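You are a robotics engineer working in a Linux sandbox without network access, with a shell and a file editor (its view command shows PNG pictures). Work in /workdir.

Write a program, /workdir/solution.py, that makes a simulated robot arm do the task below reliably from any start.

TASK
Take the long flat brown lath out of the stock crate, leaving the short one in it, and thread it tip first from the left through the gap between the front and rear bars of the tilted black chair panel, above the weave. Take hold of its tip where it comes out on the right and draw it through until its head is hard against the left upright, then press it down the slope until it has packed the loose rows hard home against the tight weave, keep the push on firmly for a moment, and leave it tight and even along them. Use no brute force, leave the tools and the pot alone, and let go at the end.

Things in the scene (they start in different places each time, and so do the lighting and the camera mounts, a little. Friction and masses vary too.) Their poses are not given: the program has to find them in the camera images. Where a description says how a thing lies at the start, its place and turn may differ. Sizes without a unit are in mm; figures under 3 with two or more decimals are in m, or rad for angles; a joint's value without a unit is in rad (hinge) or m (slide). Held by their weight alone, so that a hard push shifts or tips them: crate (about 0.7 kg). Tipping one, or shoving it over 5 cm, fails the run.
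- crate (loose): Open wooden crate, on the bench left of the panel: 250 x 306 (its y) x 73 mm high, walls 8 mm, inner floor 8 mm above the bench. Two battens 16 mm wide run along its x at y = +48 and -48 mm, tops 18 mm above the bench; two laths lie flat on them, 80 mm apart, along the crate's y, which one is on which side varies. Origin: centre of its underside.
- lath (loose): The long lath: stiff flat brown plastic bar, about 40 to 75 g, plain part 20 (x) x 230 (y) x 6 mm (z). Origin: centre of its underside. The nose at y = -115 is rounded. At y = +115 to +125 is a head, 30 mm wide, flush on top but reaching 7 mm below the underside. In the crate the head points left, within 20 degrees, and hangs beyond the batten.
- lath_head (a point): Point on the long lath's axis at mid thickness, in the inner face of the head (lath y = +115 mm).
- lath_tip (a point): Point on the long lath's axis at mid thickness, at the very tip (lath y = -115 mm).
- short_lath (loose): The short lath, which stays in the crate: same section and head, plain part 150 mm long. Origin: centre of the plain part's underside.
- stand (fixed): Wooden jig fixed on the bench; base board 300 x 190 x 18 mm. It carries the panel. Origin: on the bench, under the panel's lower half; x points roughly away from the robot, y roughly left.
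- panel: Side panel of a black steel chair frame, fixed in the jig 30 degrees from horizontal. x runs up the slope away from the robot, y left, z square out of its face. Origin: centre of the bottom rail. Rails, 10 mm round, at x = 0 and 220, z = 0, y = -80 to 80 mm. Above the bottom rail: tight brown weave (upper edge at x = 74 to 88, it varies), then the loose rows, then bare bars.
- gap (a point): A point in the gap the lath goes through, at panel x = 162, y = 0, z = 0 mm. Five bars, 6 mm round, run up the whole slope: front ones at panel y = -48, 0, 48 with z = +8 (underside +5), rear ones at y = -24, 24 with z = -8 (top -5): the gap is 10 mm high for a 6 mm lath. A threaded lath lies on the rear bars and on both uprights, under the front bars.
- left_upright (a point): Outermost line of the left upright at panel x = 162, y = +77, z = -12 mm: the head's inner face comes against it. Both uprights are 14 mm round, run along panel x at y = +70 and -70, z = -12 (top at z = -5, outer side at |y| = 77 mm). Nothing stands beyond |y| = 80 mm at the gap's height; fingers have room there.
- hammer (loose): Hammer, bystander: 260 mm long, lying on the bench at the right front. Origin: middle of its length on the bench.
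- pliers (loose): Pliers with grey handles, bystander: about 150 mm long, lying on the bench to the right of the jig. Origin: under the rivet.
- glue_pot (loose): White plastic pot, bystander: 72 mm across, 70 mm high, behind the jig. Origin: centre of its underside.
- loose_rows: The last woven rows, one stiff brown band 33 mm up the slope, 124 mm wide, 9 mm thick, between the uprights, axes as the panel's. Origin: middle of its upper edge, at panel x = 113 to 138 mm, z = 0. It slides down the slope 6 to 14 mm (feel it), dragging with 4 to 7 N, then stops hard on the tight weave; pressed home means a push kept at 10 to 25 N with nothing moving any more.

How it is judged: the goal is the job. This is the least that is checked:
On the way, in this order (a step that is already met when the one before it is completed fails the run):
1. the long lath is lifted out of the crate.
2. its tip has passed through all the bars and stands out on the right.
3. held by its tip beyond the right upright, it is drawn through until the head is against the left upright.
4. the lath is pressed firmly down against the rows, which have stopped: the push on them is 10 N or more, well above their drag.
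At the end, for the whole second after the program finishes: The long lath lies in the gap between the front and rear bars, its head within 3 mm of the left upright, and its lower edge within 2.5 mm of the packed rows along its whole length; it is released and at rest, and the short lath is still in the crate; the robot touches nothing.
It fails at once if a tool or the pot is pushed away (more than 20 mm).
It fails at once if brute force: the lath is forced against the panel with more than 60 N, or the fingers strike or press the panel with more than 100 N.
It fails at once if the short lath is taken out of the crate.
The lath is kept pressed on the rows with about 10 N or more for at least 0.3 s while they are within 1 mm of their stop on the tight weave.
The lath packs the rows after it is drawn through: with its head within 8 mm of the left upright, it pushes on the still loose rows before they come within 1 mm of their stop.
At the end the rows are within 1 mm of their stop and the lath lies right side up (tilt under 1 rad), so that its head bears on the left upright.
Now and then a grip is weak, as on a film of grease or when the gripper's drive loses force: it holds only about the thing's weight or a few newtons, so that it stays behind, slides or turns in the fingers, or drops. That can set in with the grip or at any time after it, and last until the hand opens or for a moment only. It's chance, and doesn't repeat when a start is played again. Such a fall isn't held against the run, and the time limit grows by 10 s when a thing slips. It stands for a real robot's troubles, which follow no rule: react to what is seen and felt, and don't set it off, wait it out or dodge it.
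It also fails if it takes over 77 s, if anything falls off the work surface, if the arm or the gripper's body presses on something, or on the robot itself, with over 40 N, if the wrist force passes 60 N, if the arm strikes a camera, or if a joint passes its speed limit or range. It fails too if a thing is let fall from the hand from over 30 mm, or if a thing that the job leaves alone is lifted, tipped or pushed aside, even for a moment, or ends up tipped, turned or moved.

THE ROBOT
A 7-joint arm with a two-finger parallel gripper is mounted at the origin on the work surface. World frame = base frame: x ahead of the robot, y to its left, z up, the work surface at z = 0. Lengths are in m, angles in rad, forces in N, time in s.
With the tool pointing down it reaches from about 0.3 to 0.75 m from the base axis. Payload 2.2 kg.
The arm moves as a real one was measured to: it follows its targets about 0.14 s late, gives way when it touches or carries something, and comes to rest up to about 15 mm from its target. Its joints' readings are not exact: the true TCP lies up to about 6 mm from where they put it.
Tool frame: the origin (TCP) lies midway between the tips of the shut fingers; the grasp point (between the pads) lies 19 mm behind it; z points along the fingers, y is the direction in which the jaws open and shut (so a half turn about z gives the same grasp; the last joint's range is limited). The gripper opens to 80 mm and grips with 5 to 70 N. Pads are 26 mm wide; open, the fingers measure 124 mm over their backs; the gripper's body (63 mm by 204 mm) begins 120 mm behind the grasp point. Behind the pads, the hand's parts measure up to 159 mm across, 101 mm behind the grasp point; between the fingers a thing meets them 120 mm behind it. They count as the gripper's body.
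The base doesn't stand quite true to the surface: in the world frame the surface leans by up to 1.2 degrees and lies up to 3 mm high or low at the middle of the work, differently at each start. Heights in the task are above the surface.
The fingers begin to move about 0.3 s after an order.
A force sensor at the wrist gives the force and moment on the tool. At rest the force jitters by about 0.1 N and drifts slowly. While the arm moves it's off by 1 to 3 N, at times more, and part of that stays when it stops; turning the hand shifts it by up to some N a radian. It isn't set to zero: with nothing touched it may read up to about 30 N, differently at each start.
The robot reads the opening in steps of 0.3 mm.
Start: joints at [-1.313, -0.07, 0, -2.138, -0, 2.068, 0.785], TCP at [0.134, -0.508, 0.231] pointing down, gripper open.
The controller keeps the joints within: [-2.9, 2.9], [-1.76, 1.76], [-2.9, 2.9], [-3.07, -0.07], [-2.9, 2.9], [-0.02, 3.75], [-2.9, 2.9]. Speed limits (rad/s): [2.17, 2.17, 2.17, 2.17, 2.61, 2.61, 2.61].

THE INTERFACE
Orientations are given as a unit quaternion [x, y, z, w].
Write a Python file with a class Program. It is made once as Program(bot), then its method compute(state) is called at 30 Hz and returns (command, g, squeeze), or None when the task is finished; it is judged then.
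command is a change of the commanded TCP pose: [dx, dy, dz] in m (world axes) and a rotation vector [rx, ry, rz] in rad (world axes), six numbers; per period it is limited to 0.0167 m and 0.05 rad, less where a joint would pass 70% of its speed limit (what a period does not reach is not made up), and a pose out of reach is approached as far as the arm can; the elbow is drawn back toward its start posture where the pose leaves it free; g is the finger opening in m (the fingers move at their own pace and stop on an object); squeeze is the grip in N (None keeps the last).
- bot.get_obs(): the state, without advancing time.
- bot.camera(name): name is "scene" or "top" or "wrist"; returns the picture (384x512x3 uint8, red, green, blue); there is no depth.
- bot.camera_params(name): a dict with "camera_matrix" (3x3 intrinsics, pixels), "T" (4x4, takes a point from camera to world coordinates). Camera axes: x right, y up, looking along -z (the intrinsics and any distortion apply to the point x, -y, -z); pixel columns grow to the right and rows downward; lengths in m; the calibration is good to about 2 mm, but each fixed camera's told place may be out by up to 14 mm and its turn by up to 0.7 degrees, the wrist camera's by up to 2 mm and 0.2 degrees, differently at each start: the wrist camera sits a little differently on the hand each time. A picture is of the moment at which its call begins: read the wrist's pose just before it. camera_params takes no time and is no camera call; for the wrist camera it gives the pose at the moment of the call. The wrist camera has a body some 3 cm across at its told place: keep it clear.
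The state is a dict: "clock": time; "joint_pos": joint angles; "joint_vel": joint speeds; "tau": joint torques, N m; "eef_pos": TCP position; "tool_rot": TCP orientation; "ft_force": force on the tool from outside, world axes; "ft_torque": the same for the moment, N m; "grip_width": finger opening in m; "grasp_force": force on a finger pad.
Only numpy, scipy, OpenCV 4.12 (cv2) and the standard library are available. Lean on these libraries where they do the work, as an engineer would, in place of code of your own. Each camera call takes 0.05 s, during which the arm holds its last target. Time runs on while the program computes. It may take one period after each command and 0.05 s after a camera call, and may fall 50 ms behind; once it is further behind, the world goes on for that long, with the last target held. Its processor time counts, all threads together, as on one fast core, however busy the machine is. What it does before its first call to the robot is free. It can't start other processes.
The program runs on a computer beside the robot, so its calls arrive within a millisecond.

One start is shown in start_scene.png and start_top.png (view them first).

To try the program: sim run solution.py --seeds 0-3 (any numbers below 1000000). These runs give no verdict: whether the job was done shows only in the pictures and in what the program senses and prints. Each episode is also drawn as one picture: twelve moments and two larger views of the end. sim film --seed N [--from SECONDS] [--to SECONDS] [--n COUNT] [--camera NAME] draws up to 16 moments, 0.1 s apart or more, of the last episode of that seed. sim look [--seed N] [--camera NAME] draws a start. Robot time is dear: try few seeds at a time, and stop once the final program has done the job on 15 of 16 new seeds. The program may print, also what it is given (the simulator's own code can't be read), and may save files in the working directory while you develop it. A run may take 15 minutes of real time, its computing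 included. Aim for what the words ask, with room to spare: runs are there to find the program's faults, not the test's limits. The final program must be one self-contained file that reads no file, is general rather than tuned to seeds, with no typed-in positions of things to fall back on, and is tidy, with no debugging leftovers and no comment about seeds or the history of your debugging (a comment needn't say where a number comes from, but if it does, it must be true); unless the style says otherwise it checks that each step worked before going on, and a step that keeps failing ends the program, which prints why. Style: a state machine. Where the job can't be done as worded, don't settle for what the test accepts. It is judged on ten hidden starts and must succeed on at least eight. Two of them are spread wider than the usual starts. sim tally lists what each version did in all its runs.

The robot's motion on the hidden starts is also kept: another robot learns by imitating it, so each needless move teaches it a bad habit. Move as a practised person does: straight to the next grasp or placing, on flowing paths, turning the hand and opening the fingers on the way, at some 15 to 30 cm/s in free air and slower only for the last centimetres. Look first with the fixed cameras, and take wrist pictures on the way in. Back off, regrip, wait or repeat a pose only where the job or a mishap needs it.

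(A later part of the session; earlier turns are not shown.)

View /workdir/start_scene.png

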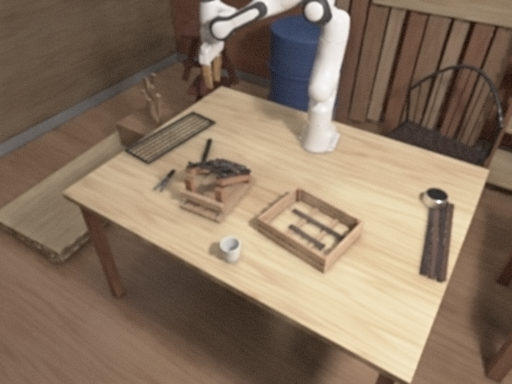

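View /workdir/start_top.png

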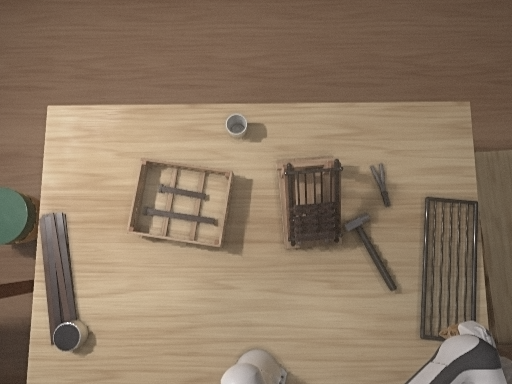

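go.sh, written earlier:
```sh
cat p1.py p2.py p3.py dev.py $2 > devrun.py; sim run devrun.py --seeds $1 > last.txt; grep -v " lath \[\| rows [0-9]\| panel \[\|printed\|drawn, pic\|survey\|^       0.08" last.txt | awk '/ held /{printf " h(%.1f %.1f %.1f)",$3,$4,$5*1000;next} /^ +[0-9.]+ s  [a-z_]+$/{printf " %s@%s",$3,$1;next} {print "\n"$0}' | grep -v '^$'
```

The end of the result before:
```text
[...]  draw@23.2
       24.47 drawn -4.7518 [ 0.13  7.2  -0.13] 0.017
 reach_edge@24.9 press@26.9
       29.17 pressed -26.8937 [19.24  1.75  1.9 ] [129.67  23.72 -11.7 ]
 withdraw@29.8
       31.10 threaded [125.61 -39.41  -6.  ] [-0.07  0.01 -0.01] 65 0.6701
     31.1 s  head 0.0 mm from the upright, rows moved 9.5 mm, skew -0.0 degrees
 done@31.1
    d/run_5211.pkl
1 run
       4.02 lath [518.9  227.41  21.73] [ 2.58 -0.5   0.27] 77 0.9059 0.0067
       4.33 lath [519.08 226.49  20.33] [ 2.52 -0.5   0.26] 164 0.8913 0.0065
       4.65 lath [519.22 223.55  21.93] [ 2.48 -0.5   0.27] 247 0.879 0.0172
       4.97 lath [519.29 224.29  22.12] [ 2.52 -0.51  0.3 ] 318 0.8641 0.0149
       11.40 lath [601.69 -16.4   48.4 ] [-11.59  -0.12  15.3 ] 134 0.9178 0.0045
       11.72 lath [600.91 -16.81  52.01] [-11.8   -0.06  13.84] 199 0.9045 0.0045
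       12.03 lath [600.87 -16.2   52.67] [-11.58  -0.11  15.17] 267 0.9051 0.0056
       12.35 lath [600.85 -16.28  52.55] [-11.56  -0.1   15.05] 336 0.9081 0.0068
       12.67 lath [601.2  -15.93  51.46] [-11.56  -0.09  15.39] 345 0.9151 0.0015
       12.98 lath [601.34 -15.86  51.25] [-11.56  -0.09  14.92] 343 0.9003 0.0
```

```bash
cd /workdir && cat p1.py
```

```bash
cd /workdir && cat p2.py; cat go.sh; cat dev.py
```

```bash
cd /workdir && wc p3.py; head -c 28000 p3.py
```

```text
"""Thread the long lath through the chair panel, draw it home and pack the loose rows.

The top camera finds the panel and the lath roughly; wrist pictures taken on the way fix them by
fitting their outlines.  The job itself is a state machine (see Program).
"""
from collections import Counter

import cv2
import numpy as np
from scipy import ndimage
from scipy.interpolate import BSpline
from scipy.spatial.transform import Rotation

cv2.setNumThreads(1)

MM = 1e-3
PERIOD = 1 / 30
USUAL_LAG = 0.007                    # s, from the middle of a wrist exposure to the camera call
X, Y, Z = np.eye(3)

# Panel (mm, in its own frame).
SLOPE = np.radians(30)
PANEL_HEIGHT = 79                    # bottom rail above the bench
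BARS = ((48, 8), (24, -8), (0, 8), (-24, -8), (-48, 8))      # (y, z), in the order they are passed
BED_Z = -5                           # top of the rear bars and uprights
UPRIGHT_SIDE = 77
JIG_SIDE = 95
ROWS_HIGHEST = 138                   # the loose rows' upper edge lies below this
PUSH_Y = 24                          # the pushing finger: over a rear bar, between two front ones
PUSH_RUN_UP = 8                      # it is set down this far behind the lath

# Lath (mm, in its own frame).
LATH_END, LATH_HALF_WIDTH = 115, 10
LATH_HEIGHT = 18                     # underside above the bench, in the crate
HEAD_GRIP = 98                       # middle of the pads when it is held by the head end
TIP_GRIP = -99                       # and when it is held by the tip
PAD_HALF_WIDTH = 13
GRIP_DEPTH = 5                       # finger tips below its underside

# Forces (N) and finger openings (m).
GRIP_FORCE = 32.0
DRAW_FORCE, PACK_FORCE, REST_FORCE = 7.0, 19.0, 1.5
JAM_FORCE, BUMP_FORCE = 6.0, 9.0
CLEAR_OPENING, PUSH_OPENING = 0.05, 0.07
HOLDING = (0.005, 0.023)             # the lath sinks well into the soft pads

JOINT_SPEEDS = np.array([2.17] * 4 + [2.61] * 3)

# Hand pointing down, jaws along x, wrist camera on the left.
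DOWN = np.array([[0., 1, 0], [1, 0, 0], [0, 0, -1]])


# ---------------------------------------------------------------- geometry

def pose(R=np.eye(3), p=(0, 0, 0)):
    T = np.eye(4)
    T[:3, :3], T[:3, 3] = R, p
    return T


def rot(vector):
    return cv2.Rodrigues(np.asarray(vector, float))[0]


def rotvec(R):
    return Rotation.from_matrix(R).as_rotvec()


def shift(x=0, y=0, z=0, yaw=0):
    """A pose from a place in mm and a turn about z."""
    return pose(rot(Z * yaw), np.array([x, y, z]) * MM)


def apply(T, points):
    return np.asarray(points) @ T[:3, :3].T + T[:3, 3]


def inv(T):
    return np.linalg.inv(T)


def unit(v):
    return v / np.linalg.norm(v, axis=-1, keepdims=True)


def yaw_of(T):
    return np.arctan2(-T[0, 1], T[1, 1])


def raised(T, mm):
    return shift(z=mm) @ T


def mean_pose(poses, weights):
    R = Rotation.from_matrix([T[:3, :3] for T in poses]).mean(weights).as_matrix()
    return pose(R, np.average([T[:3, 3] for T in poses], axis=0, weights=weights))


def grid(xs, ys, z):
    """Points in m from coordinates in mm."""
    return np.array([(x, y, z) for x in xs for y in ys]) * MM


def span(half, step):
    return np.arange(-half, half + step / 2, step)


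def grip_at(y):
    """The hand's pose in the lath's frame when it holds the lath at y (mm)."""
    return shift(y=y, z=-GRIP_DEPTH) @ pose(DOWN)


# ---------------------------------------------------------------- vision

class View:
    """A camera at one moment and, once `take` has been called, its picture.

    Only the picture's yellowness is kept: wood is light in it, even in shadow, and the panel and
    the laths are dark.
    """

    def __init__(self, params, hand=None, opening=0.0, twist=np.zeros(6)):
        T = params["T"]
        self.eye, self.hand, self.lag = T[:3, 3], hand, 0.0
        self.matrix = self.told = params["camera_matrix"] @ np.diag([1., -1, -1]) @ inv(T)[:3]
        self.spin = twist[3:]                # the camera's motion, as a flow over the world's points
        self.velocity = twist[:3] if hand is None else twist[:3] - np.cross(self.spin, hand[:3, 3])
        self.wood = self.tone = None
        self.free = np.zeros((384, 512), np.uint8)
        self.free[4:-4, 4:-4] = 1
        if hand is not None:
            self.mask_fingers(hand, opening)

    def take(self, rgb):
        yellowness = cv2.transform(rgb.astype(np.float32), np.array([[0.7, 0.3, -0.97]]))
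        self.wood = cv2.GaussianBlur(yellowness, (0, 0), 0.5)
        self.tone = np.log(np.maximum(self.wood, 0) + 10)
        return self

    def blank(self, points):
        """Leave the hull of these points out of all further searches."""
        cv2.fillConvexPoly(self.free, cv2.convexHull(self.project(points).astype(np.int32)), 0)

    def backdate(self, lag):
        """A moving camera's blurred picture shows the world as from `lag` seconds before the call."""
        self.lag, self.matrix = lag, self.told @ pose(rot(self.spin * lag), self.velocity * lag)
        return self

    def mask_fingers(self, hand, opening):
        profile = ((-2, 3), (5, 3), (-2, -125), (33, -70), (46, -125))
        for side in (-1, 1):
            corners = [(x, side * (opening / MM / 2 + y), z) for x in (-16, 16) for y, z in profile]
            self.blank(apply(hand, np.array(corners) * MM))

    def project(self, points):
        uv = cv2.perspectiveTransform(points.reshape(1, -1, 3), self.matrix)
        return uv.reshape(points.shape[:-1] + (2,))

    def sample(self, image, uv):
        """Values of the image at a 2-D array of pixels, and which of them are in plain sight."""
        uv = uv.astype(np.float32)
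        return (cv2.remap(image, uv, None, cv2.INTER_LINEAR),
                cv2.remap(self.free, uv, None, cv2.INTER_NEAREST) > 0)

    def sees(self, points):
        """The share of the points that are in plain sight."""
        return self.sample(self.free, self.project(points[None]))[1].mean()

    def search(self, pattern, T, axes, xs, ys, yaws):
        """Slide (mm) and turn a (dark, light) point pattern about T, in the xy plane of `axes`.

        Returns the pose with the best contrast, and that contrast.
        """
        steps = grid(xs, ys, 0) @ axes.T
        best = (T, -np.inf)
        for yaw in yaws:
            turned = pose(rot(axes[:, 2] * yaw) @ T[:3, :3], T[:3, 3])
            means = []
            for points in pattern:
                tone, seen = self.sample(self.tone, self.project(apply(turned, points) + steps[:, None]))
                count = seen.sum(1)
                means.append(np.where(count > 0.3 * len(points), (tone * seen).sum(1) / (count + 1e-6), np.nan))
            score = np.nan_to_num(means[1] - means[0], nan=-1)
            if score.max() > best[1]:
                best = pose(p=steps[score.argmax()]) @ turned, score.max()
        return best

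    def edges(self, points, normals, reach):
        """Dark-to-light edges within `reach` pixels of outline points, along their normals.

        Returns which points are in sight, which have an edge, the edges' offsets, their strengths
        and the normals in the picture.
        """
        uv = self.project(points)
        direction = unit(self.project(points + normals * MM) - uv)
        along = span(reach + 1, 0.5)
        profile, seen = self.sample(self.wood, uv[:, None] + along[:, None] * direction[:, None])
        slope, along = profile[:, 2:] - profile[:, :-2], along[1:-1]
        crest = (slope[:, 1:-1] >= slope[:, :-2]) & (slope[:, 1:-1] >= slope[:, 2:])
        peak = (crest * slope[:, 1:-1] * np.exp(-0.5 * (along[1:-1] / (1.5 * reach)) ** 2)).argmax(1) + 1
        before, at, after = (slope[np.arange(len(uv)), peak + k] for k in (-1, 0, 1))
        offset = along[peak] + 0.25 * (before - after) / np.minimum(before - 2 * at + after, -1e-3)
        seen = seen.all(1)
        found = seen & (at > 1.5) & (at >= before) & (at >= after)
        return seen, found, offset, np.minimum(at / 6, 1), direction


def fit_outline(views, outline, prior, sigma, start=None, reaches=(6, 4, 3, 2, 2, 2), fit_lag=False):
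    """Robust Gauss-Newton fit of a thing's outline to the edges in the views.

    sigma is the prior's spread (m, rad) along and about the thing's own axes.  Two more unknowns
    are the bloom, by which all edges seem to lie outside the true outline (pixels), and, if asked
    for, the views' common lag.  Returns the pose, the number of outline points that lie on an
    edge, and their share of those in sight.
    """
    T, bloom, lag = prior if start is None else start, 0.0, views[0].lag
    for reach in reaches:
        away = inv(prior) @ T
        hessian = np.diag(0.25 / np.square(np.r_[sigma, 0.5, USUAL_LAG if fit_lag else 1e-7]))
        gradient = -hessian @ np.r_[away[:3, 3], rotvec(away[:3, :3]), bloom, (lag - USUAL_LAG) * fit_lag]
        matched = in_sight = 0
        for view in views:
            local, normals = outline(apply(inv(T), view.backdate(lag).eye))
            points = apply(T, local)
            seen, ok, offset, weight, direction = view.edges(points, normals @ T[:3, :3].T, reach)
            moved = view.project(points + T[:3, :3].T[:, None] * 1e-4) - view.project(points)
            rate = (moved * direction).sum(-1).T / 1e-4
            flow = (view.velocity + np.cross(view.spin, points)) @ T[:3, :3]
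            jacobian = np.c_[rate, np.cross(local, rate), np.ones(len(rate)), (rate * flow).sum(1)][ok]
            residual = offset[ok] - bloom
            weight = weight[ok] / (1 + (residual / (0.3 * reach)) ** 2)
            hessian += jacobian.T @ (jacobian * weight[:, None])
            gradient += jacobian.T @ (weight * residual)
            matched += np.sum(abs(residual) < 1)
            in_sight += seen.sum()
        step = np.linalg.solve(hessian, gradient)
        T, bloom = T @ pose(rot(step[3:6]), step[:3]), bloom + step[6]
        lag = np.clip(lag + step[7], 0, 4 * USUAL_LAG)
    return T, matched, matched / max(in_sight, 1)


def panel_outline(eye):
    """Silhouette points and outward normals of the bare rods and the frame's end knobs."""
    rods = [((145, y, z), (208, y, z), 3, 12) for y, z in BARS]
    rods += [((145, y, -12), (205, y, -12), 7, 8) for y in (-70, 70)]
    rods += [((220, -60, 0), (220, 60, 0), 5, 20)]
    knobs = [((x, 80.5 * side, 0), 5.9, 90 * side) for x in (0, 220) for side in (-1, 1)]
    knobs += [((x, y, -12), 7.6, facing) for x, facing in ((-24.3, 180), (239.1, 0)) for y in (-70, 70)]
    points, normals = [], []
    for start, end, radius, count in rods:
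        axis = np.linspace(start, end, count) * MM
        across = unit(np.cross(axis[-1] - axis[0], eye - axis))
        points += [axis + radius * MM * across, axis - radius * MM * across]
        normals += [across, -across]
    for centre, radius, facing in knobs:
        centre = np.array(centre) * MM
        sight = unit(eye - centre)
        angle = np.radians(facing + span(81, 27))
        out = np.c_[np.cos(angle), np.sin(angle), 0 * angle]
        out = unit(out - np.outer(out @ sight, sight))
        points.append(centre + radius * MM * out)
        normals.append(out)
    return np.vstack(points), np.vstack(normals)


def lath_outline(eye):
    """Silhouette points and outward normals of the long lath."""
    eye, stations = eye / MM, span(108, 6)
    points, normals = [], []
    for side in (-1, 1):
        points.append(grid([10 * side], stations, 0 if eye[0] * side > 10 else 6))
        points.append(grid([15 * side], (118, 120, 122), -7 if eye[0] * side > 15 else 6))
        normals += [X * side] * (len(stations) + 3)
    points.append(grid(span(12, 3), [125], -7 if eye[1] > 125 else 6))
    normals += [Y] * 9
    nose = unit(np.cross(eye - (0, -112, 3), -X))
    points.append(grid(span(7, 2), [-112], 3) + 3 * MM * nose)
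    normals += [nose] * 8
    return np.vstack(points), np.array(normals)


PANEL_PATTERN = (
    np.vstack([grid(range(5, 70, 16), span(54, 27), 4), grid(range(0, 240, 20), (-70, 70), -12),
               grid([220], span(72, 12), 0)] + [grid(range(148, 210, 20), [y], z) for y, z in BARS]),
    np.vstack([grid(range(0, 240, 20), (-98, 98), -12), grid((-40, 240), span(48, 16), -12),
               grid(range(148, 210, 15), span(36, 24), 0)]))
LATH_PATTERN = (
    np.vstack([grid((-5, 5), span(110, 20), 6), grid(span(10, 5), (-110, 120), 6)]),
    np.vstack([grid((-17, 17), span(100, 20), 6), grid(span(10, 5), (-123, 133), 6)]))
THREADED_PATTERN = (
    np.vstack([grid((-6, 6), span(110, 20), 6), grid(span(12, 4), (117, 123), 6)]),
    np.vstack([grid([14], span(100, 10), 6), grid((-14, 14), (-108, -100, 104, 111), 6),
               grid(span(12, 4), [130], 0), grid(span(6, 4), [-120], 3)]))
PANEL_HULL = np.vstack([grid((-35, 250), (-90, 90), z) for z in (-40, 12)])


def find_panel(top):
    """The panel's rough pose in the top view: the largest dark patch, then the whole frame."""
    xs, ys = np.arange(250, 800, 5), np.arange(-480, 400, 5)
    plane = grid(xs, ys, PANEL_HEIGHT + 30).reshape(len(xs), len(ys), 3)
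    tone, seen = top.sample(top.tone, top.project(plane))
    patch = cv2.blur(np.where(seen, tone, tone.max()), (25, 25))
    weave = plane.reshape(-1, 3)[patch.argmin()]
    centred = [points - (0.06, 0, 0) for points in PANEL_PATTERN]
    T = pose(rot(-Y * SLOPE), weave)
    T, _ = top.search(centred, T, np.eye(3), span(36, 6), span(24, 6), span(0.6, 0.06))
    T, score = top.search(centred, T, np.eye(3), span(6, 2), span(6, 2), span(0.06, 0.015))
    return T @ shift(x=-60), score


def find_lath(view, centre, radius, yaws):
    """The long lath's rough pose within `radius` mm of `centre`: a dark strip of its length on wood."""
    step = 4
    across = span(radius + 140, step)
    plane = np.dstack(np.meshgrid(across, across, [6.], indexing="ij")) * MM
    within = np.linalg.norm(plane, axis=-1) < radius * MM
    strip = np.r_[[-0.5] * 5, np.ones(60), [-0.5] * 5][None] / 60
    best = (None, -np.inf)
    for yaw in yaws:
        T = pose(rot(Z * yaw), (centre[0], centre[1], LATH_HEIGHT * MM))
        tone, seen = view.sample(view.tone, view.project(plane @ T[:3, :3].T + T[:3, 3]))
        ridge = np.minimum(np.roll(tone, 5, 0), np.roll(tone, -5, 0)) - tone
        score = cv2.filter2D(np.clip(ridge, -0.2, 0.8) * seen, -1, strip) * within
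        if score.max() > best[1]:
            x, y, _ = plane.reshape(-1, 3)[score.argmax()] / MM
            best = T @ shift(x, y - 3), score.max()
    T, _ = view.search(LATH_PATTERN, best[0], np.eye(3), span(4, 2), span(10, 2), span(0.06, 0.015))
    return T, best[1]


def rows_edge(view, panel):
    """Panel x (mm) of the loose rows' upper edge, or None if it is not in sight."""
    xs = np.arange(100, 148, 0.5)
    lines = np.stack([grid(xs, [y], 0) for y in (-36, -14, -10, 10, 14, 36)])
    tone, seen = view.sample(view.tone, view.project(apply(panel, lines)))
    tone = tone[seen.all(1)]
    if len(tone) < 3:
        return None
    profile = np.median(tone, axis=0)
    dark = np.flatnonzero(profile < (np.percentile(profile, 15) + np.median(profile[-12:])) / 2)
    return xs[dark[-1]] if len(dark) and 108 < xs[dark[-1]] < 143 else None


def light_along(view, grip, lines):
    """Where lines of points in the held lath's frame show wood or fingers rather than the lath."""
    def values(points):
        return view.sample(view.wood, view.project(apply(view.hand @ inv(grip), np.stack(points))))[0]

    top = values([grid([x], grip[1, 3] / MM + span(10, 2), 6) for x in (-2, 2)])
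    return np.median(values(lines), axis=0) > np.median(top) + 9


def held_flank(view, grip):
    """Lath x (mm) at which its flank is seen well beyond the fingers: it moves in as the lath tips down."""
    side = -np.sign(apply(grip @ inv(view.hand), view.eye)[0])
    xs = side * np.arange(3, 16, 0.25)
    light = light_along(view, grip, [grid(xs, [grip[1, 3] / MM - y], 6) for y in range(90, 125, 4)])
    beyond = light & (np.cumsum(~light) > 0)             # a finger may cover the first few
    return xs[0] if light.all() else xs[beyond.argmax()] if beyond.any() else xs[-1]


def held_slide(view, grip, flank):
    """How far (mm) the lath has slid back in the fingers, by the shoulder of its head."""
    ys = np.arange(grip[1, 3] / MM + PAD_HALF_WIDTH, 190, 0.5)
    dark = ~light_along(view, grip, [grid([flank + np.sign(flank) * x], ys, 6) for x in (2, 2.5, 3)])
    return max(ys[dark.argmax()] - LATH_END, 0) if dark.any() else 0


def fallen_poses(view, flat):
    """Poses of the long lath that would look like the dark strip which `flat` lies along.

    One end is put on the bench, in the crate or on its rim, and the length places the other end.
    There are none if the strip is too short or its head is out of sight.
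    """
    ys = span(260, 1)
    tone, seen = view.sample(view.tone, view.project(apply(flat, np.stack([grid([x], ys, 6) for x in (-3, 0, 3)]))))
    tone, seen = np.median(tone, axis=0), seen.all(0)
    runs, _ = ndimage.label(ndimage.binary_closing(seen & (tone < np.median(tone[abs(ys) < 60]) + 0.3), np.ones(5)))
    run = np.flatnonzero(runs == runs[len(ys) // 2])
    if not runs[len(ys) // 2] or not seen[run[-1] + 2]:
        return
    rays = apply(flat, grid([0], ys[run[[0, -1]]], 6)) - view.eye
    rays /= -rays[:, 2:]
    length = (2 * LATH_END + 10) * MM
    tips, heads = view.eye + (view.eye[2] - np.arange(170) * MM)[:, None] * rays[:, None]    # by height, mm
    ends = []
    if seen[run[0] - 2]:
        crossing = np.sign(np.linalg.norm(tips[:, None] - heads, axis=-1) - length)
        for low in (8, 20, 30, 80):
            ends += [(tips[low], heads[k]) for k in np.flatnonzero(np.diff(crossing[low]))]
            ends += [(tips[k], heads[low]) for k in np.flatnonzero(np.diff(crossing[:, low]))]
    else:
        for tip, head in ((24, 80), (24, 13), (80, 20)):
            line = heads[tip] + np.outer(np.arange(100, 400) * MM, unit(tips[tip] - heads[tip]))
            ends.append((line[abs(np.linalg.norm(line - heads[head], axis=1) - length).argmin()], heads[head]))
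    for tip, head in ends:
        along = unit(head - tip)
        across = unit(np.cross(along, Z))
        yield pose(np.c_[across, along, np.cross(across, along)], tip) @ shift(y=LATH_END, z=-6)
```

```text


# ---------------------------------------------------------------- motion

class Arm:
    """Makes the soft, sticky arm follow a reference pose of the hand (`ref`).

    The reference is commanded as it is, plus a PID correction of how far the hand is from where an
    ideal, equally late arm would be.
    """
    FREQUENCY, DAMPING = 10.0, 0.68      # of the ideal arm
    GAIN, INTEGRAL_GAIN, RATE_GAIN = 0.8, 5.5, np.repeat([0.065, 0.025], 3)
    MAX_TRIM = np.repeat([0.03, 0.1], 3)
    MAX_STEP = (0.015, 0.04)

    def __init__(self, state):
        self.hand = self.hand_of(state)
        self.ref = self.ideal = self.commanded = self.hand
        self.clock, self.dt = state["clock"], PERIOD
        self.twist, self.ideal_rate = np.zeros(6), np.zeros(6)
        self.speed = 0.0                     # the speed limit of the travel under way
        self.haste = 0.0                     # the fastest joint's share of its speed limit
        self.trim = np.zeros(6)
        self.error = np.zeros(6)
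        self.soft = []                       # world directions left to the arm's own compliance
        self.force = self.torque = np.zeros(3)
        self.wrench = self.zero = np.r_[state["ft_force"], state["ft_torque"]]
        self.opening = 0.08
        self.width, self.pad_force = state["grip_width"], state["grasp_force"]

    @staticmethod
    def hand_of(state):
        return pose(Rotation.from_quat(state["tool_rot"]).as_matrix(), state["eef_pos"])

    @staticmethod
    def between(a, b):
        return np.r_[b[:3, 3] - a[:3, 3], rotvec(b[:3, :3] @ a[:3, :3].T)]

    @staticmethod
    def moved(T, step):
        return pose(rot(step[3:]) @ T[:3, :3], T[:3, 3] + step[:3])

    def sense(self, state):
        self.dt, self.clock = max(state["clock"] - self.clock, PERIOD), state["clock"]
        before, self.hand = self.hand, self.hand_of(state)
        self.haste = np.max(np.abs(state["joint_vel"]) / JOINT_SPEEDS)
        self.twist = self.between(before, self.hand) / self.dt
        self.width, self.pad_force = state["grip_width"], state["grasp_force"]
        self.wrench = 0.5 * (self.wrench + np.r_[state["ft_force"], state["ft_torque"]])
        self.force, self.torque = np.split(self.wrench - self.zero, 2)
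        behind, step = self.between(self.ideal, self.ref), np.zeros(6)
        count = int(np.ceil(self.dt / 0.005))
        for _ in range(count):
            pull = self.FREQUENCY * (self.FREQUENCY * (behind - step) - 2 * self.DAMPING * self.ideal_rate)
            self.ideal_rate += pull * self.dt / count
            step += self.ideal_rate * self.dt / count
        self.ideal = self.moved(self.ideal, step)

    def tare(self):
        self.zero = self.wrench
        self.force = self.torque = np.zeros(3)

    def command(self):
        error = self.between(self.hand, self.ideal)
        for direction in self.soft:
            error[:3] -= direction * (direction @ error[:3])
        change = 0.7 * (error - self.error)
        self.error += change
        self.trim = np.clip(self.trim + self.INTEGRAL_GAIN * min(self.dt, 0.1) * error,
                            -self.MAX_TRIM, self.MAX_TRIM)
        correction = self.trim + self.GAIN * self.error + self.RATE_GAIN * change / self.dt
        step = self.between(self.commanded, self.moved(self.ref, correction))
        step /= max(1, *(np.linalg.norm(part) / most for part, most in zip(np.split(step, 2), self.MAX_STEP)))
        self.commanded = self.moved(self.commanded, step)
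        return step, self.opening, GRIP_FORCE

    def halt(self):
        """Make the hand's present pose the reference, and servo it in all directions."""
        self.ref = self.ideal = self.hand
        self.ideal_rate, self.error, self.soft = np.zeros(6), np.zeros(6), []

    def nudge(self, velocity):
        """Move the reference on for one period."""
        self.ref = pose(p=velocity * min(self.dt, 0.1)) @ self.ref

    def travel(self, waypoints, speed=0.28, accel=0.5, start_speed=0.0, end_speed=0.01):
        """Glide along the B-spline from here whose control poses are waypoints().

        The waypoints and self.speed may change on the way.  Yields the distance still to go.
        """
        def coordinates(T):
            return np.r_[T[:3, 3], Rotation.from_matrix(T[:3, :3] @ DOWN).as_euler("ZYX")]

        start = coordinates(self.ref)
        control = np.array([start] + [coordinates(T) for T in waypoints()])
        degree = min(3, len(control) - 1)
        knots = np.r_[[0] * degree, np.linspace(0, 1, len(control) - degree + 1), [1] * degree]
        us = np.linspace(0, 1, 200)
        basis = BSpline.design_matrix(us, knots, degree).toarray()
        metric = np.array([1, 1, 1, 0.15, 0.35, 0.35])       # m of path that a rad of turn counts for
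        u, v, self.speed = 0.0, start_speed, speed
        while u < 1:
            dt = min(self.dt, 0.07)
            control[1:] += 0.3 * ([coordinates(T) for T in waypoints()] - control[1:])
            curve = basis @ control
            steps = np.diff(curve * metric, axis=0)
            lengths = np.linalg.norm(steps, axis=1) + 1e-9
            arc = np.r_[0, np.cumsum(lengths)]
            bend = np.linalg.norm(np.diff(steps / lengths[:, None], axis=0), axis=1) / lengths[1:]
            limit = np.r_[np.inf, accel / (bend + 1e-6), end_speed ** 2]
            done = np.interp(u, us, arc)
            allowed = np.sqrt((limit + accel * (arc - done))[arc >= done].min())
            wanted = self.speed if self.haste < 0.42 else 0.05
            v = min(np.clip(wanted, v - accel * dt, v + accel * dt), allowed)
            u = np.interp(done + v * dt, arc, us)
            here = BSpline(knots, control, degree)(u)
            self.ref = pose(Rotation.from_euler("ZYX", here[3:]).as_matrix() @ DOWN, here[:3])
            yield max(arc[-1] - done - v * dt, 0)

    def wait(self, seconds):
        end = self.clock + seconds
        while self.clock < end:
            yield
cat p1.py p2.py p3.py dev.py $2 > devrun.py; sim run devrun.py --seeds $1 > last.txt; grep -v " lath \[\| rows [0-9]\| panel \[\|printed\|drawn, pic\|survey\|^       0.08" last.txt | awk '/ held /{printf " h(%.1f %.1f %.1f)",$3,$4,$5*1000;next} /^ +[0-9.]+ s  [a-z_]+$/{printf " %s@%s",$3,$1;next} {print "\n"$0}' | grep -v '^$'


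import pickle, os
np.set_printoptions(precision=2, suppress=True, linewidth=200)
_P = Program
_cur = []
def show(T): return "%s %s" % (T[:3, 3] * 1e3, np.degrees(Rotation.from_matrix(T[:3, :3]).as_euler('ZYX')))
def dbg(*a): print("   %.2f" % _cur[0].arm.clock, *[round(float(x), 4) if isinstance(x, (float, np.floating)) else x for x in a])
class _Bot:
    def __init__(s, b): s.b = b; s.pics = []
    def get_obs(s): return s.b.get_obs()
    def camera_params(s, n): return s.b.camera_params(n)
    def camera(s, n):
        o, p = s.b.get_obs(), s.b.camera_params(n); im = s.b.camera(n); s.pics.append((o, p, im, n)); return im
class Program(_P):
    def __init__(s, bot):
        super().__init__(_Bot(bot)); s.log = []; _cur[:] = [s]
    def compute(s, st):
        try:
            r = super().compute(st)
        except Exception:
            import traceback; print(traceback.format_exc()); r = None
        a = s.arm
        s.log.append(dict(st=st, ref=a.ref, ideal=a.ideal, hand=a.hand, cmd=a.commanded, F=a.force, M=a.torque, panel=s.panel, grip=s.grip))
        if r is None or (st['clock'] > 72 and not hasattr(s, 'saved')):
            s.saved = 1
            n = 'd/run_%s.pkl' % os.urandom(2).hex(); print(n)
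            pickle.dump((s.log, s.bot.pics), open(n, 'wb'))
        return r
def dbg_look(s): s.look()
```

```text
  580  3245 27065 p3.py


# ---------------------------------------------------------------- the job

class Failure(Exception):
    """The job cannot go on."""


class Program:
    """The state machine.  A state is a generator: it yields once per period and returns the next state.

    survey > reach_lath > take_lath > carry > thread > cross_over > take_threaded
    > draw > reach_edge > press > withdraw

    After a mishap: inspect_panel, put_back, find_again, back_off, or withdraw > come_down.
    """
    MAX_ENTRIES = 5                  # into any one state

    def __init__(self, bot):
        self.bot = bot
        self.arm = None
        self.machine = self.run()
        self.entries = Counter()
        self.panel = None            # world pose of the panel
        self.panel_views = []        # wrist pictures that show it well
        self.lag = USUAL_LAG         # of the wrist pictures
        self.rows_seen = []          # panel x of the loose rows' upper edge, mm
        self.lath = None             # world pose of the lath where it last lay
        self.lath_views = []         # wrist pictures of it lying there
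        self.lath_prior = None       # (pose, spread) that its fit is drawn toward
        self.lath_found = False
        self.last_held = None        # where its middle was when it slipped
        self.grip = None             # pose of the hand in the held lath's frame
        self.flank = None            # held_flank as the grip was taken
        self.lane = 0.0              # panel x along which the lath is threaded, mm
        self.dip = 0.0               # how much lower than the hand the tip is aimed, mm
        self.drawn = self.pressed = False

    def compute(self, state):
        if self.arm is None:
            self.arm = Arm(state)
        self.arm.sense(state)
        try:
            next(self.machine)
        except StopIteration:
            return None
        return self.arm.command()

    def run(self):
        state = self.survey
        try:
            while state is not None:
                self.entries[state.__name__] += 1
                if self.entries[state.__name__] > self.MAX_ENTRIES:
                    raise Failure(f"{state.__name__} keeps failing")
                self.say(state.__name__)
                state = yield from state()
            self.say("done")
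        except Failure as why:
            self.say(f"giving up: {why}")

    def say(self, text):
        print(f"{self.arm.clock:5.1f} s  {text}")

    # ---- looking

    def wrist_view(self):
        state = self.bot.get_obs()
        return View(self.bot.camera_params("wrist"), Arm.hand_of(state), state["grip_width"], self.arm.twist)

    def look(self):
        return self.wrist_view().take(self.bot.camera("wrist")).backdate(self.lag)

    def look_in_hand(self):
        return self.look().backdate(0)

    def fit_panel(self, view, start):
        """The panel's pose in this view and the weight it deserves (0 if it doesn't fit)."""
        T, matched, share = fit_outline([view], panel_outline, start, (0.02, 0.02, 0.02, 0.015, 0.015, 0.1))
        dbg("panel", show(T), matched, share)
        return (T, matched ** 2) if matched >= 80 and share > 0.5 else (start, 0)

    def measure_panel(self, view):
        T = self.panel
        if not self.panel_views:
            T, _ = view.search(PANEL_PATTERN, T, np.eye(3), span(39, 3), span(39, 3), span(0.06, 0.03))
        T, weight = self.fit_panel(view, T)
        if weight:
            self.lath = pose(p=T[:3, 3] - self.panel[:3, 3]) @ self.lath         # the top camera's error
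            self.panel = T
            self.panel_views.append(view)
            edge = rows_edge(view, T)
            dbg("rows", edge)
            if edge is not None:
                self.rows_seen.append(edge)

    def average_panel(self):
        """The mean of the panel's fits in all its pictures, with the lag as it is known by now."""
        poses, weights = zip(*(self.fit_panel(view.backdate(self.lag), self.panel) for view in self.panel_views))
        self.panel = mean_pose(poses, np.add(weights, 1))

    def on_battens(self, T):
        """T at the lath's height over the bench and with the bench's lean, as the panel shows them."""
        bench = self.panel @ pose(rot(Y * SLOPE))
        x, y, _ = apply(inv(bench), T[:3, 3]) / MM
        return bench @ shift(x, y, LATH_HEIGHT - PANEL_HEIGHT, yaw_of(T) - yaw_of(self.panel))

    def under_panel(self, lath):
        """How far (mm) a fallen lath's tip reaches in under the panel."""
        return max(JIG_SIDE - apply(inv(self.panel) @ lath, -Y * LATH_END * MM)[1] / MM, 0)

    def measure_lath(self, view):
        """Refine the lying lath's pose with one more picture."""
        view.blank(apply(self.panel, PANEL_HULL))
        flat = self.on_battens(self.lath)
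        if not self.lath_views:
            self.average_panel()
            flat, _ = view.search(LATH_PATTERN, self.on_battens(self.lath), np.eye(3),
                                  span(27, 3), span(27, 3), span(0.06, 0.03))
            self.lath = flat
        off = inv(flat) @ self.lath
        if abs(off[2, 3]) < 7 * MM and abs(off[2, 1]) < 0.04:
            self.lath_prior = flat, (0.02, 0.02, 0.004, 0.003, 0.003, 0.1)
        self.lath_views = self.lath_views[:1] + self.lath_views[1:][-3:] + [view]
        self.lath, matched, share = fit_outline(self.lath_views, lath_outline, *self.lath_prior, self.lath,
                                                fit_lag=True)
        self.lag = view.lag
        self.lath_found = matched >= 50 and share > 0.7
        dbg("lath", show(self.lath), matched, share, self.lag)

    def fit_threaded(self, view, reach):
        """The lath's pose in the gap, up to `reach` mm along it from where it was, or None."""
        best, _ = view.search(THREADED_PATTERN, self.lath, self.panel[:3, :3],
                              span(18, 2), span(reach, 2), span(0.08, 0.02))
        unslid = best @ shift(y=(inv(best) @ self.lath)[1, 3] / MM)
        spread = (0.01, 0.003, 0.001, 0.002, 0.002, 0.05)
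        fits = [fit_outline([view], lath_outline, start, spread, reaches=(4, 3, 2, 2)) for start in (unslid, best)]
        T, matched, share = max(fits, key=lambda fit: fit[1])
        dbg("threaded", show(inv(self.panel) @ T), matched, share)
        return T if matched >= 30 else None

    def note_flank(self):
        """Note where the flank is seen in a sound grip.  A shadow beside it can make it seem further out."""
        self.flank = np.clip(held_flank(self.look_in_hand(), self.grip), -11, 11)

    def has_slipped(self):
        """Look at the lath in the fingers.  Returns how far it slid back (mm) and whether it tipped."""
        view = self.look_in_hand()
        dbg("held", held_slide(view, self.grip, self.flank), held_flank(view, self.grip) - self.flank, self.arm.width)
        return held_slide(view, self.grip, self.flank), abs(held_flank(view, self.grip)) < abs(self.flank) - 3

    # ---- the lath in the hand

    def holding(self):
        return HOLDING[0] < self.arm.width < HOLDING[1]

    def held(self):
        """The held lath's pose in the panel's frame."""
        return inv(self.panel) @ self.arm.hand @ inv(self.grip)

    def tip_y(self):
        return apply(self.held(), -Y * LATH_END * MM)[1] / MM

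    def hand_for(self, tip_y, z, dip=0.0):
        """The hand's pose that holds the lath in its lane, underside at z, the tip `dip` lower (mm)."""
        along = self.grip[1, 3] / MM
        return (self.panel @ shift(self.lane, tip_y + LATH_END + along, z)
                @ pose(rot(X * dip / (LATH_END + along))) @ shift(y=-along) @ self.grip)

    def in_gap(self):
        """The world pose in which the held lath comes to lie on the rear bars."""
        x, y, _ = self.held()[:3, 3] / MM
        return self.panel @ shift(x, y, BED_Z)

    def close_on_lath(self):
        """Close the fingers, which centre and square the lath.  Returns whether they hold it."""
        arm = self.arm
        arm.opening = 0.0
        end, before, hand = arm.clock + 1.6, arm.width, arm.hand
        while arm.clock < end and not (arm.width < HOLDING[1] and abs(arm.width - before) < 2e-4):
            before = arm.width
            if arm.width > 0.019:
                hand = arm.hand
            arm.soft = [Z] if arm.force[2] > 3 else []       # the finger tips stand on something
            yield
        arm.soft = []
        grip = inv(self.lath) @ hand
        self.grip = pose(rot(rotvec(grip[:3, :3] @ DOWN) * X) @ DOWN, grip[:3, 3] * (0, 1, 1))
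        dbg("closed", arm.width, show(grip @ pose(DOWN)), arm.force)
        return self.holding()

    def let_go(self):
        arm = self.arm
        arm.opening = CLEAR_OPENING
        end = arm.clock + 1.2
        while arm.width < 0.027 and arm.clock < end:
            yield

    # ---- states

    def survey(self):
        """Find the panel and the long lath in the top picture."""
        top = View(self.bot.camera_params("top")).take(self.bot.camera("top"))
        self.panel, panel_score = find_panel(top)
        yield
        self.lath, lath_score = find_lath(top, apply(self.panel, (0.08, 0.42, 0)), 260, span(0.66, 0.055))
        dbg(show(self.panel), panel_score, show(self.lath), lath_score)
        if panel_score < 0.25 or lath_score < 0.25:
            raise Failure("the panel or the lath is not in the top picture")
        return self.reach_lath

    def over_panel(self, aside, turn=0.0):
        """The hand pointing down, well above the panel and `aside` mm to the left of its middle."""
        x, y, _ = apply(self.panel, np.array([90, aside, 0]) * MM)
        return pose(rot(Z * (yaw_of(self.panel) + turn)) @ DOWN, (x, y, 0.25))

    def reach_lath(self):
        """Sweep over the panel and along the lath to its head end, measuring both on the way."""
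        arm = self.arm
        sweep = [] if self.panel_views else [
            shift(x=-40) @ self.over_panel(-230, -0.3), self.over_panel(-80), self.over_panel(80)]
        first = 60 if self.lath_views else -30

        def waypoints():
            grasp = self.lath @ grip_at(HEAD_GRIP)
            return sweep + [raised(self.lath @ grip_at(first), 155), raised(grasp, 130), raised(grasp, 60), grasp]

        frame = grid(span(110, 22) + 110, span(70, 20), 0)
        last = -np.inf
        arm.tare()
        for to_go in arm.travel(waypoints, speed=0.3 if sweep or not self.lath_views else 0.13):
            _, along, height = apply(inv(self.lath), arm.hand[:3, 3]) / MM
            aside = apply(inv(self.panel), arm.hand[:3, 3])[1] / MM
            if sweep:
                arm.speed = 0.17 if -200 < aside < -70 else 0.3              # less blur over the panel
            if along > 30 and height < 150:
                arm.opening = CLEAR_OPENING
            if sweep and height > 110:
                arm.tare()
            elif np.linalg.norm(arm.force) > BUMP_FORCE:
                arm.halt()
                if to_go < 8 * MM:
                    break
                self.say("the fingers met something on the way down")
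                return self.find_again
            if along > -100 and not self.panel_views:
                return self.inspect_panel
            if height < 70 and not self.lath_found:
                return self.find_again
            if along <= -100 and sweep and aside > -150 and arm.clock - last > 0.3:
                if self.wrist_view().sees(apply(self.panel, frame)) > 0.85:
                    last = arm.clock
                    self.measure_panel(self.look())
            elif along > -70 and 50 < height < 220 and arm.clock - last > 0.3:
                last = arm.clock
                self.measure_lath(self.look())
            yield
        return self.take_lath

    def inspect_panel(self):
        """No picture of the sweep showed the panel well: go back and look at it from a standstill."""
        for _ in self.arm.travel(lambda: [self.over_panel(-80)]):
            yield
        yield from self.arm.wait(0.3)
        self.measure_panel(self.look())
        return self.reach_lath if self.panel_views else self.inspect_panel

    def take_lath(self):
        if not (yield from self.close_on_lath()):
            self.say("the fingers missed the lath")
            return self.find_again
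        self.note_flank()
        self.average_panel()
        dbg("flank", self.flank, self.lag, show(self.panel), show(self.lath))
        return self.carry

    def carry(self):
        """Lift the lath out of the crate and bring its tip up to the left upright."""
        arm = self.arm
        self.lane = (np.median(self.rows_seen) if self.rows_seen else ROWS_HIGHEST) + LATH_HALF_WIDTH + 8
        self.dip = 3.0
        out = self.under_panel(self.lath)
        free = pose(p=self.lath[:3, 1] * (out + 20) * MM) @ raised(arm.ref, 5) if out else arm.ref
        route = [raised(arm.ref, 5), free] if out else []
        route += [raised(free, 50), raised(free, 110), self.hand_for(125, 18), self.hand_for(88, 5, 2)]
        due, clear = arm.clock + 0.6, arm.ref[2, 3] + 0.01
        for _ in arm.travel(lambda: route, speed=0.24, end_speed=0.05):
            snagged = arm.hand[2, 3] > clear and np.linalg.norm(arm.force) > BUMP_FORCE
            tipped = False
            if arm.clock > due:
                due, (_, tipped) = arm.clock + 0.42, self.has_slipped()
            if tipped or snagged or arm.pad_force < 0.6 * GRIP_FORCE or not self.holding():
                self.say("the lath slipped or snagged")
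                return self.put_back
            yield
        return self.thread

    def put_back(self):
        """Lay a lath that has turned in the fingers back where it lay and, if it lies well, grip it anew."""
        arm = self.arm
        arm.halt()
        self.last_held = (arm.hand @ inv(self.grip))[:3, 3]
        down = self.lath @ self.grip
        height = np.clip((arm.hand[2, 3] - down[2, 3]) / MM, 4, 110)
        route = [raised(down, height), raised(down, height / 2), raised(down, 2)]
        for _ in arm.travel(lambda: route, speed=0.15):
            if arm.width < HOLDING[0] or arm.force[2] > BUMP_FORCE:
                return self.find_again
            yield
        yield from self.let_go()
        yield from arm.wait(0.25)
        view = self.look()
        T, _ = view.search(LATH_PATTERN, self.lath, np.eye(3), span(8, 2), [0], span(0.06, 0.02))
        T, matched, share = fit_outline([view], lath_outline, T, (0.01, 0.0002, 0.001, 0.001, 0.001, 0.05))
        dbg("back", show(inv(self.lath) @ T), matched, share)
        if matched < 40 or share < 0.7:
            return self.find_again
        self.lath = T
        for _ in arm.travel(lambda: [self.lath @ grip_at(HEAD_GRIP)]):
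            yield
        return self.take_lath

    def find_again(self):
        """Open, rise and look for the lath, however it lies now.  Each try looks from another place."""
        arm = self.arm
        arm.halt()
        if arm.width > HOLDING[0]:
            yield from self.let_go()
        arm.opening = CLEAR_OPENING
        centre = self.lath[:3, 3] if self.last_held is None else (self.lath[:3, 3] + self.last_held) / 2
        aside = (-0.1, -0.2, 0.0)[(self.entries["find_again"] - 1) % 3]
        above = pose(DOWN, centre * (1, 1, 0) + (0, aside, 0.3))
        route = [raised(arm.ref, 50), raised(arm.ref, 100), above] if arm.hand[2, 3] < 0.25 else [above]
        for _ in arm.travel(lambda: route):
            if arm.hand[2, 3] > 0.2:
                arm.opening = 0.08
            yield
        yield from arm.wait(0.3)
        view = self.look()
        view.blank(apply(self.panel, PANEL_HULL))
        spread = (0.03, 0.03, 0.015, 0.1, 0.003, 0.1)
        for _ in range(3):
            rough, score = find_lath(view, centre, 250, span(1.1, 0.055))
            fits = [(rough, 0, 0)]
            for start in fallen_poses(view, rough):
                yield
                fits.append(fit_outline([view], lath_outline, start, spread))
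            T, matched, share = max(fits, key=lambda fit: fit[1])
            dbg("again", score, show(T), matched, share, [int(f[1]) for f in fits])
            if matched >= (45 if self.under_panel(T) else 70):
                self.lath, self.lath_prior, self.lath_views = T, (T, spread), [view]
                self.lath_found = False
                return self.reach_lath
            view.blank(apply(rough, grid((-12, 12), (-100, 100), 6)))
        return self.find_again

    def thread(self):
        """Lay the tip on the left upright and push the lath through until the fingers near the upright."""
        arm, axes = self.arm, self.panel[:3, :3]
        arm.tare()
        end = UPRIGHT_SIDE + 7 + PAD_HALF_WIDTH - self.grip[1, 3] / MM - LATH_END
        marks = [(76, 1, 1), (64, -4, 1), (52, -4, 1), (10, -4, 0.7), (-50, -4, 0)]
        ahead = [mark for mark in marks if end + 10 < mark[0] < self.tip_y() - 4] + [(end, -4, 0)]
        extra = self.dip - 3
        route = [self.hand_for(y, z, 3 * share + (extra if y > end else 0)) for y, z, share in ahead]
        flowing = np.linalg.norm(arm.ideal_rate[:3])
        due = arm.clock + 0.7
        for to_go in arm.travel(lambda: route, speed=0.09, accel=0.2, start_speed=min(flowing, 0.05)):
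            if arm.force @ axes[:, 1] > JAM_FORCE or not self.holding():
                return self.back_off
            if arm.clock > due:
                due = arm.clock + 0.6
                if self.has_slipped()[0] > 10:
                    return self.back_off
            yield
        self.lath = self.in_gap()
        yield from self.let_go()
        return self.cross_over

    def back_off(self):
        """The tip has met a bar, or the lath slid in the fingers: draw back a little and aim anew."""
        arm = self.arm
        arm.halt()
        slid, tipped = self.has_slipped()
        if slid > 6:
            self.grip = shift(y=-slid) @ self.grip
        tip = self.tip_y()
        self.say(f"the tip stopped at y = {tip:.0f} mm, the lath slid {slid:.0f} mm")
        if tip < -60 and (slid > 10 or not self.holding()):
            self.lath = self.in_gap()
            yield from self.let_go()
            return self.cross_over
        if not self.holding():
            return self.find_again
        give_up_grip = (tipped and tip > 45) or self.grip[1, 3] < 55 * MM
        retreat = self.hand_for(110, 2) if give_up_grip else self.hand_for(tip + 15, -4, self.dip)
        out = [self.hand_for(max(tip, 65), -4), retreat] if give_up_grip else [retreat]
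        for _ in arm.travel(lambda: out, speed=0.1):
            yield
        if give_up_grip:
            return self.put_back
        _, z = min(BARS + ((72, -12), (-68, -12)), key=lambda bar: abs(bar[0] + 3 - tip))
        self.dip += 4 * np.sign(z)
        self.lane += 2
        return self.thread

    def descent(self):
        """Waypoints down onto the threaded lath's tip, or onto its head end if the tip isn't out yet."""
        clear = -UPRIGHT_SIDE - 8 - PAD_HALF_WIDTH - (inv(self.panel) @ self.lath)[1, 3] / MM
        grasp = self.lath @ shift(x=1, z=-1) @ grip_at(min(TIP_GRIP, clear) if clear > TIP_GRIP - 10 else HEAD_GRIP)
        return [grasp @ shift(z=-65), grasp @ shift(z=-35), grasp]

    def cross_over(self):
        """Pass over the panel, see how the released lath has settled, and come down on it again."""
        arm = self.arm
        rise = [arm.ref @ shift(z=-35), arm.ref @ shift(z=-65), self.lath @ shift(z=70) @ grip_at(0)]
        fits, due = [], arm.clock
        arm.tare()
        for to_go in arm.travel(lambda: rise + self.descent(), speed=0.24):
            if arm.clock > due and len(fits) < 2 and arm.width > 0.04:
                if self.wrist_view().sees(apply(self.lath, grid([0], (-110, -50, 50, 135), 6))) == 1:
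                    due, T = arm.clock + 0.3, self.fit_threaded(self.look(), 6 if fits else 20)
                    if T is not None:
                        fits.append(T)
                        self.lath = mean_pose(fits, None)
            if np.linalg.norm(arm.force) > BUMP_FORCE or (to_go < 0.05 and not fits):
                self.say("the threaded lath is not where it was expected")
                arm.halt()
                return self.withdraw
            yield
        return self.take_threaded

    def come_down(self):
        """From above the panel, back to the lath for another try."""
        arm = self.arm
        arm.tare()
        for _ in arm.travel(self.descent, speed=0.2):
            if np.linalg.norm(arm.force) > BUMP_FORCE:
                self.say("the fingers met something on the way down")
                arm.halt()
                return self.withdraw
            yield
        return self.take_threaded

    def take_threaded(self):
        self.arm.tare()
        if not (yield from self.close_on_lath()):
            self.say("the fingers missed the lath")
            yield from self.let_go()
            return self.withdraw
        self.arm.halt()
        if self.grip[1, 3] < 0:
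            return self.draw
        self.note_flank()
        return self.thread

    def draw(self):
        """Draw the lath by its tip until its head is hard against the left upright.

        The tip is held a little high and the head low: a lifted head wedges on the round upright.
        """
        arm, axes = self.arm, self.panel[:3, :3]
        if self.drawn:
            eased = pose(p=6 * MM * axes[:, 1]) @ arm.ref        # frees a head that has wedged
            for _ in arm.travel(lambda: [eased]):
                yield
            yield from arm.wait(0.4)
        speed, start, end = 0.0, arm.clock, arm.clock + 4
        tilt = np.r_[axes[:, 2] * 2 * MM, axes[:, 0] * -0.04]
        while True:
            short = self.held()[1, 3] / MM + LATH_END - UPRIGHT_SIDE
            pull = arm.force @ axes[:, 1]
            home = pull > DRAW_FORCE and short < 6
            if home or short < -12 or not self.holding() or pull > 2 * DRAW_FORCE or arm.clock > end:
                break
            if short < 2:
                arm.soft = [axes[:, 1]]
            speed = min(speed + 0.3 * arm.dt, 0.07 if pull > 2.5 or short > 15 else 0.04)
            arm.nudge(-speed * axes[:, 1])
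            if arm.clock - start < 0.4:
                arm.ref = arm.moved(arm.ref, tilt * arm.dt / 0.4)
            yield
        dbg("drawn", short, arm.force @ axes, arm.width)
        self.lath = self.panel @ shift(self.held()[0, 3] / MM, UPRIGHT_SIDE - LATH_END + max(short, 0), BED_Z)
        arm.halt()
        arm.ref = pose(p=-2 * MM * axes[:, 1]) @ arm.ref        # a light pull stays on until the fingers part
        yield from self.let_go()
        if home:
            self.drawn, self.pressed = True, False
            return self.reach_edge
        self.say("the head did not come home")
        return self.withdraw

    def pusher(self, z):
        """The open hand with its upper finger's tip at height z (mm), just above the lath's upper edge.

        The hand leans up the slope, which keeps the lower finger off the weave.
        """
        x = (inv(self.panel) @ self.lath)[0, 3] / MM + LATH_HALF_WIDTH + PUSH_RUN_UP
        return (self.panel @ shift(x, PUSH_Y, z) @ pose(rot(Y * np.radians(15)))
                @ shift(x=-PUSH_OPENING / 2 / MM) @ pose(DOWN))

    def reach_edge(self):
        """Set a finger behind the lath near its middle: pushed from the tip, it would twist in the pads."""
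        arm = self.arm
        arm.opening = PUSH_OPENING
        low = apply(inv(self.panel), arm.ref[:3, 3])[2] < 0.03
        route = [arm.ref @ shift(z=-30), arm.ref @ shift(z=-55)] if low else []
        route += [self.pusher(45), self.pusher(22), self.pusher(BED_Z + 1)]
        for to_go in arm.travel(lambda: route, speed=0.2):
            if to_go > 0.05:
                arm.tare()
            elif np.linalg.norm(arm.force) > BUMP_FORCE:
                self.say("the finger met something on the way down")
                arm.halt()
                return self.withdraw
            yield
        return self.press

    def bear(self, push, speed):
        """One period of pushing down the slope (N).

        The finger rests lightly on its rear bar and, once it meets the lath, leans as lightly to
        the right, which keeps the head on the upright.
        """
        arm, axes = self.arm, self.panel[:3, :3]
        force = arm.force @ axes
        free = [0, 1, 2] if force[0] > 4 else [0, 2]
        velocity = np.clip((0.011, 0.005, 0.011) * (force - (push, REST_FORCE, REST_FORCE)),
                           (-speed, -0.01, -0.03), (speed, 0.01, 0.03))
        arm.soft = list(axes.T[free])
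        arm.nudge(axes[:, free] @ velocity[free])

    def press(self):
        """Push the rows home, keep the push on for a moment once nothing moves, and ease off."""
        arm, slope = self.arm, self.panel[:3, 0]
        start = rest = slope @ arm.hand[:3, 3] / MM
        since, end = arm.clock, arm.clock + 7
        while arm.clock - since < 0.7:
            push, x = slope @ arm.force, slope @ arm.hand[:3, 3] / MM
            if push < PACK_FORCE - 3 or abs(x - rest) > 0.6:
                since, rest = arm.clock, x
            if x < start - 52 or arm.clock > end:
                self.say("the finger did not bear on the lath")
                break
            self.bear(PACK_FORCE, 0.065)
            yield
        else:
            self.pressed = True
            self.lath = self.lath @ shift(x=PUSH_RUN_UP + x - start)
        dbg("pressed", x - start, arm.force @ self.panel[:3, :3], apply(inv(self.panel) @ arm.hand, (0, .035, 0)) * 1e3)
        while slope @ (arm.hand[:3, 3] - arm.ref[:3, 3]) > 8 * MM:
            self.bear(-10, 0.11)
            yield
        arm.halt()
        return self.withdraw

    def withdraw(self):
        """Lift the hand clear and look: the job is done if the pressed lath lies home, down and even."""
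        arm = self.arm
        x, y, _ = (inv(self.panel) @ self.lath)[:3, 3] / MM
        above = pose(arm.ref[:3, :3], apply(self.panel, np.array([x, y - 25, 105]) * MM))
        route = [arm.ref @ shift(z=-35), arm.ref @ shift(z=-70), above]
        for _ in arm.travel(lambda: route, speed=0.22):
            yield
        view = self.look()
        T = self.fit_threaded(view, 12 if self.pressed else 40)
        if T is None:
            raise Failure("the lath is not to be seen in the panel")
        self.lath = T
        lath = inv(self.fit_panel(view, self.panel)[0]) @ T
        x, y, _ = lath[:3, 3] / MM
        head_gap, skew = y + LATH_END - UPRIGHT_SIDE, np.degrees(yaw_of(lath))
        packed = np.median(self.rows_seen) + LATH_HALF_WIDTH - x if self.rows_seen else np.nan
        self.say(f"head {head_gap:.1f} mm from the upright, rows moved {packed:.1f} mm, skew {skew:.1f} degrees")
        if head_gap > 2 or not self.drawn or (self.pressed and abs(skew) > 0.7):
            return self.come_down
        if not self.pressed or packed < 3:
            return self.reach_edge
        return None
```

```bash
cd /workdir && cat > build.py <<'EOF'
import re
s = "".join(open(f).read() for f in ("p1.py", "p2.py", "p3.py"))
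s = "".join(l for l in s.splitlines(True) if not l.strip().startswith("dbg("))
def rep(a, b):
    global s
    assert s.count(a) == 1, (a, s.count(a))
    s = s.replace(a, b)
rep("T, matched, share = max(fits, key=lambda fit: fit[1])\n        return T if", "T, matched, _ = max(fits, key=lambda fit: fit[1])\n        return T if")
rep("rough, score = find_lath(view", "rough, _ = find_lath(view")
rep("            T, matched, share = max(fits, key", "            T, matched, _ = max(fits, key")
rep("for to_go in arm.travel(lambda: route, speed=0.09", "for _ in arm.travel(lambda: route, speed=0.09")
rep("""        self.force = self.torque = np.zeros(3)
        self.wrench = self.zero = np.r_[state["ft_force"], state["ft_torque"]]
""", """        self.reading = self.zero = np.array(state["ft_force"])
        self.force = np.zeros(3)             # the smoothed wrist force since the last tare
""")
rep("""        self.wrench = 0.5 * (self.wrench + np.r_[state["ft_force"], state["ft_torque"]])
        self.force, self.torque = np.split(self.wrench - self.zero, 2)
""", """        self.reading = 0.5 * (self.reading + state["ft_force"])
        self.force = self.reading - self.zero
""")
rep("""        self.zero = self.wrench
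        self.force = self.torque = np.zeros(3)
""", """        self.zero, self.force = self.reading, np.zeros(3)
""")
rep("""    tone, seen = view.sample(view.tone, view.project(apply(flat, np.stack([grid([x], ys, 6) for x in (-3, 0, 3)]))))
    tone, seen = np.median(tone, axis=0), seen.all(0)
    runs, _ = ndimage.label(ndimage.binary_closing(seen & (tone < np.median(tone[abs(ys) < 60]) + 0.3), np.ones(5)))
""", """    lines = np.stack([grid([x], ys, 6) for x in (-3, 0, 3)])
    tone, seen = view.sample(view.tone, view.project(apply(flat, lines)))
    tone, seen = np.median(tone, axis=0), seen.all(0)
    dark = seen & (tone < np.median(tone[abs(ys) < 60]) + 0.3)
    runs, _ = ndimage.label(ndimage.binary_closing(dark, np.ones(5)))
""")
rep("""        grasp = self.lath @ shift(x=1, z=-1) @ grip_at(min(TIP_GRIP, clear) if clear > TIP_GRIP - 10 else HEAD_GRIP)
""", """        along = min(TIP_GRIP, clear) if clear > TIP_GRIP - 10 else HEAD_GRIP
        grasp = self.lath @ shift(x=1, z=-1) @ grip_at(along)
""")
rep("""        marks = [(76, 1, 1), (64, -4, 1), (52, -4, 1), (10, -4, 0.7), (-50, -4, 0)]
""", """        marks = [(76, 1, 1), (64, -4, 1), (52, -4, 1), (10, -4, 0.7), (-50, -4, 0)]      # tip y, z, share of the dip
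""")
rep("""    def take_lath(self):
""", '''    def take_lath(self):
        """Grip the lying lath next to its head."""
''')
rep("""    def take_threaded(self):
""", '''    def take_threaded(self):
        """Grip the threaded lath: by the tip to draw it, by the head end to thread it further."""
''')
rep("""    def fit_panel(self, view, start):""", """    def fit_panel(self, view, start):""")
rep("""    def measure_panel(self, view):
""", '''    def measure_panel(self, view):
        """Refine the panel's pose, and note the loose rows' edge, with one more picture."""
''')
rep("""    def look_in_hand(self):
""", '''    def look_in_hand(self):
        """A wrist picture of the held lath, which moves with the camera and so shows no lag."""
''')
open("solution.py", "w").write(s)
EOF
python3 build.py && python3 -m pyflakes solution.py; awk 'length>118{print FILENAME": "FNR": "length}' solution.py; grep -n "dbg\|show(" solution.py
python3 - <<'EOF'
import ast,re
s=open('/workdir/solution.py').read()
t=ast.parse(s)
from collections import Counter
w=Counter(re.findall(r'[A-Za-z_]\w*',s))
print([k for k,v in w.items() if v==1 and (k.isupper() or re.search(r'(def |self\.)'+k+r'\b',s))])
for f in ast.walk(t):
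    if isinstance(f,ast.FunctionDef):
        st={n.id for n in ast.walk(f) if isinstance(n,ast.Name) and isinstance(n.ctx,ast.Store)}|{a.arg for a in f.args.args}
        ld={n.id for n in ast.walk(f) if isinstance(n,ast.Name) and isinstance(n.ctx,ast.Load)}
        if st-ld-{'_','self'}: print(f.name,st-ld)
EOF
sim tally | tail -5
```

```text
['D', 'INTER_LINEAR', 'INTER_NEAREST', 'PID', 'B', 'compute']
version 16, devrun.py: 1 runs, on seeds 18; peak wrist force 61 N, highest fall 47 mm, largest shift of a thing to be left alone 0 mm
version 17, devrun.py: 1 runs, on seeds 19; peak wrist force 20 N, highest fall 0 mm, largest shift of a thing to be left alone 0 mm
version 18, devrun.py: 1 runs, on seeds 20; peak wrist force 7 N, highest fall 4 mm, largest shift of a thing to be left alone 0 mm
version 19, devrun.py: 1 runs, on seeds 18; peak wrist force 20 N, highest fall 47 mm, largest shift of a thing to be left alone 0 mm
The program as it stands hasn't run.
```

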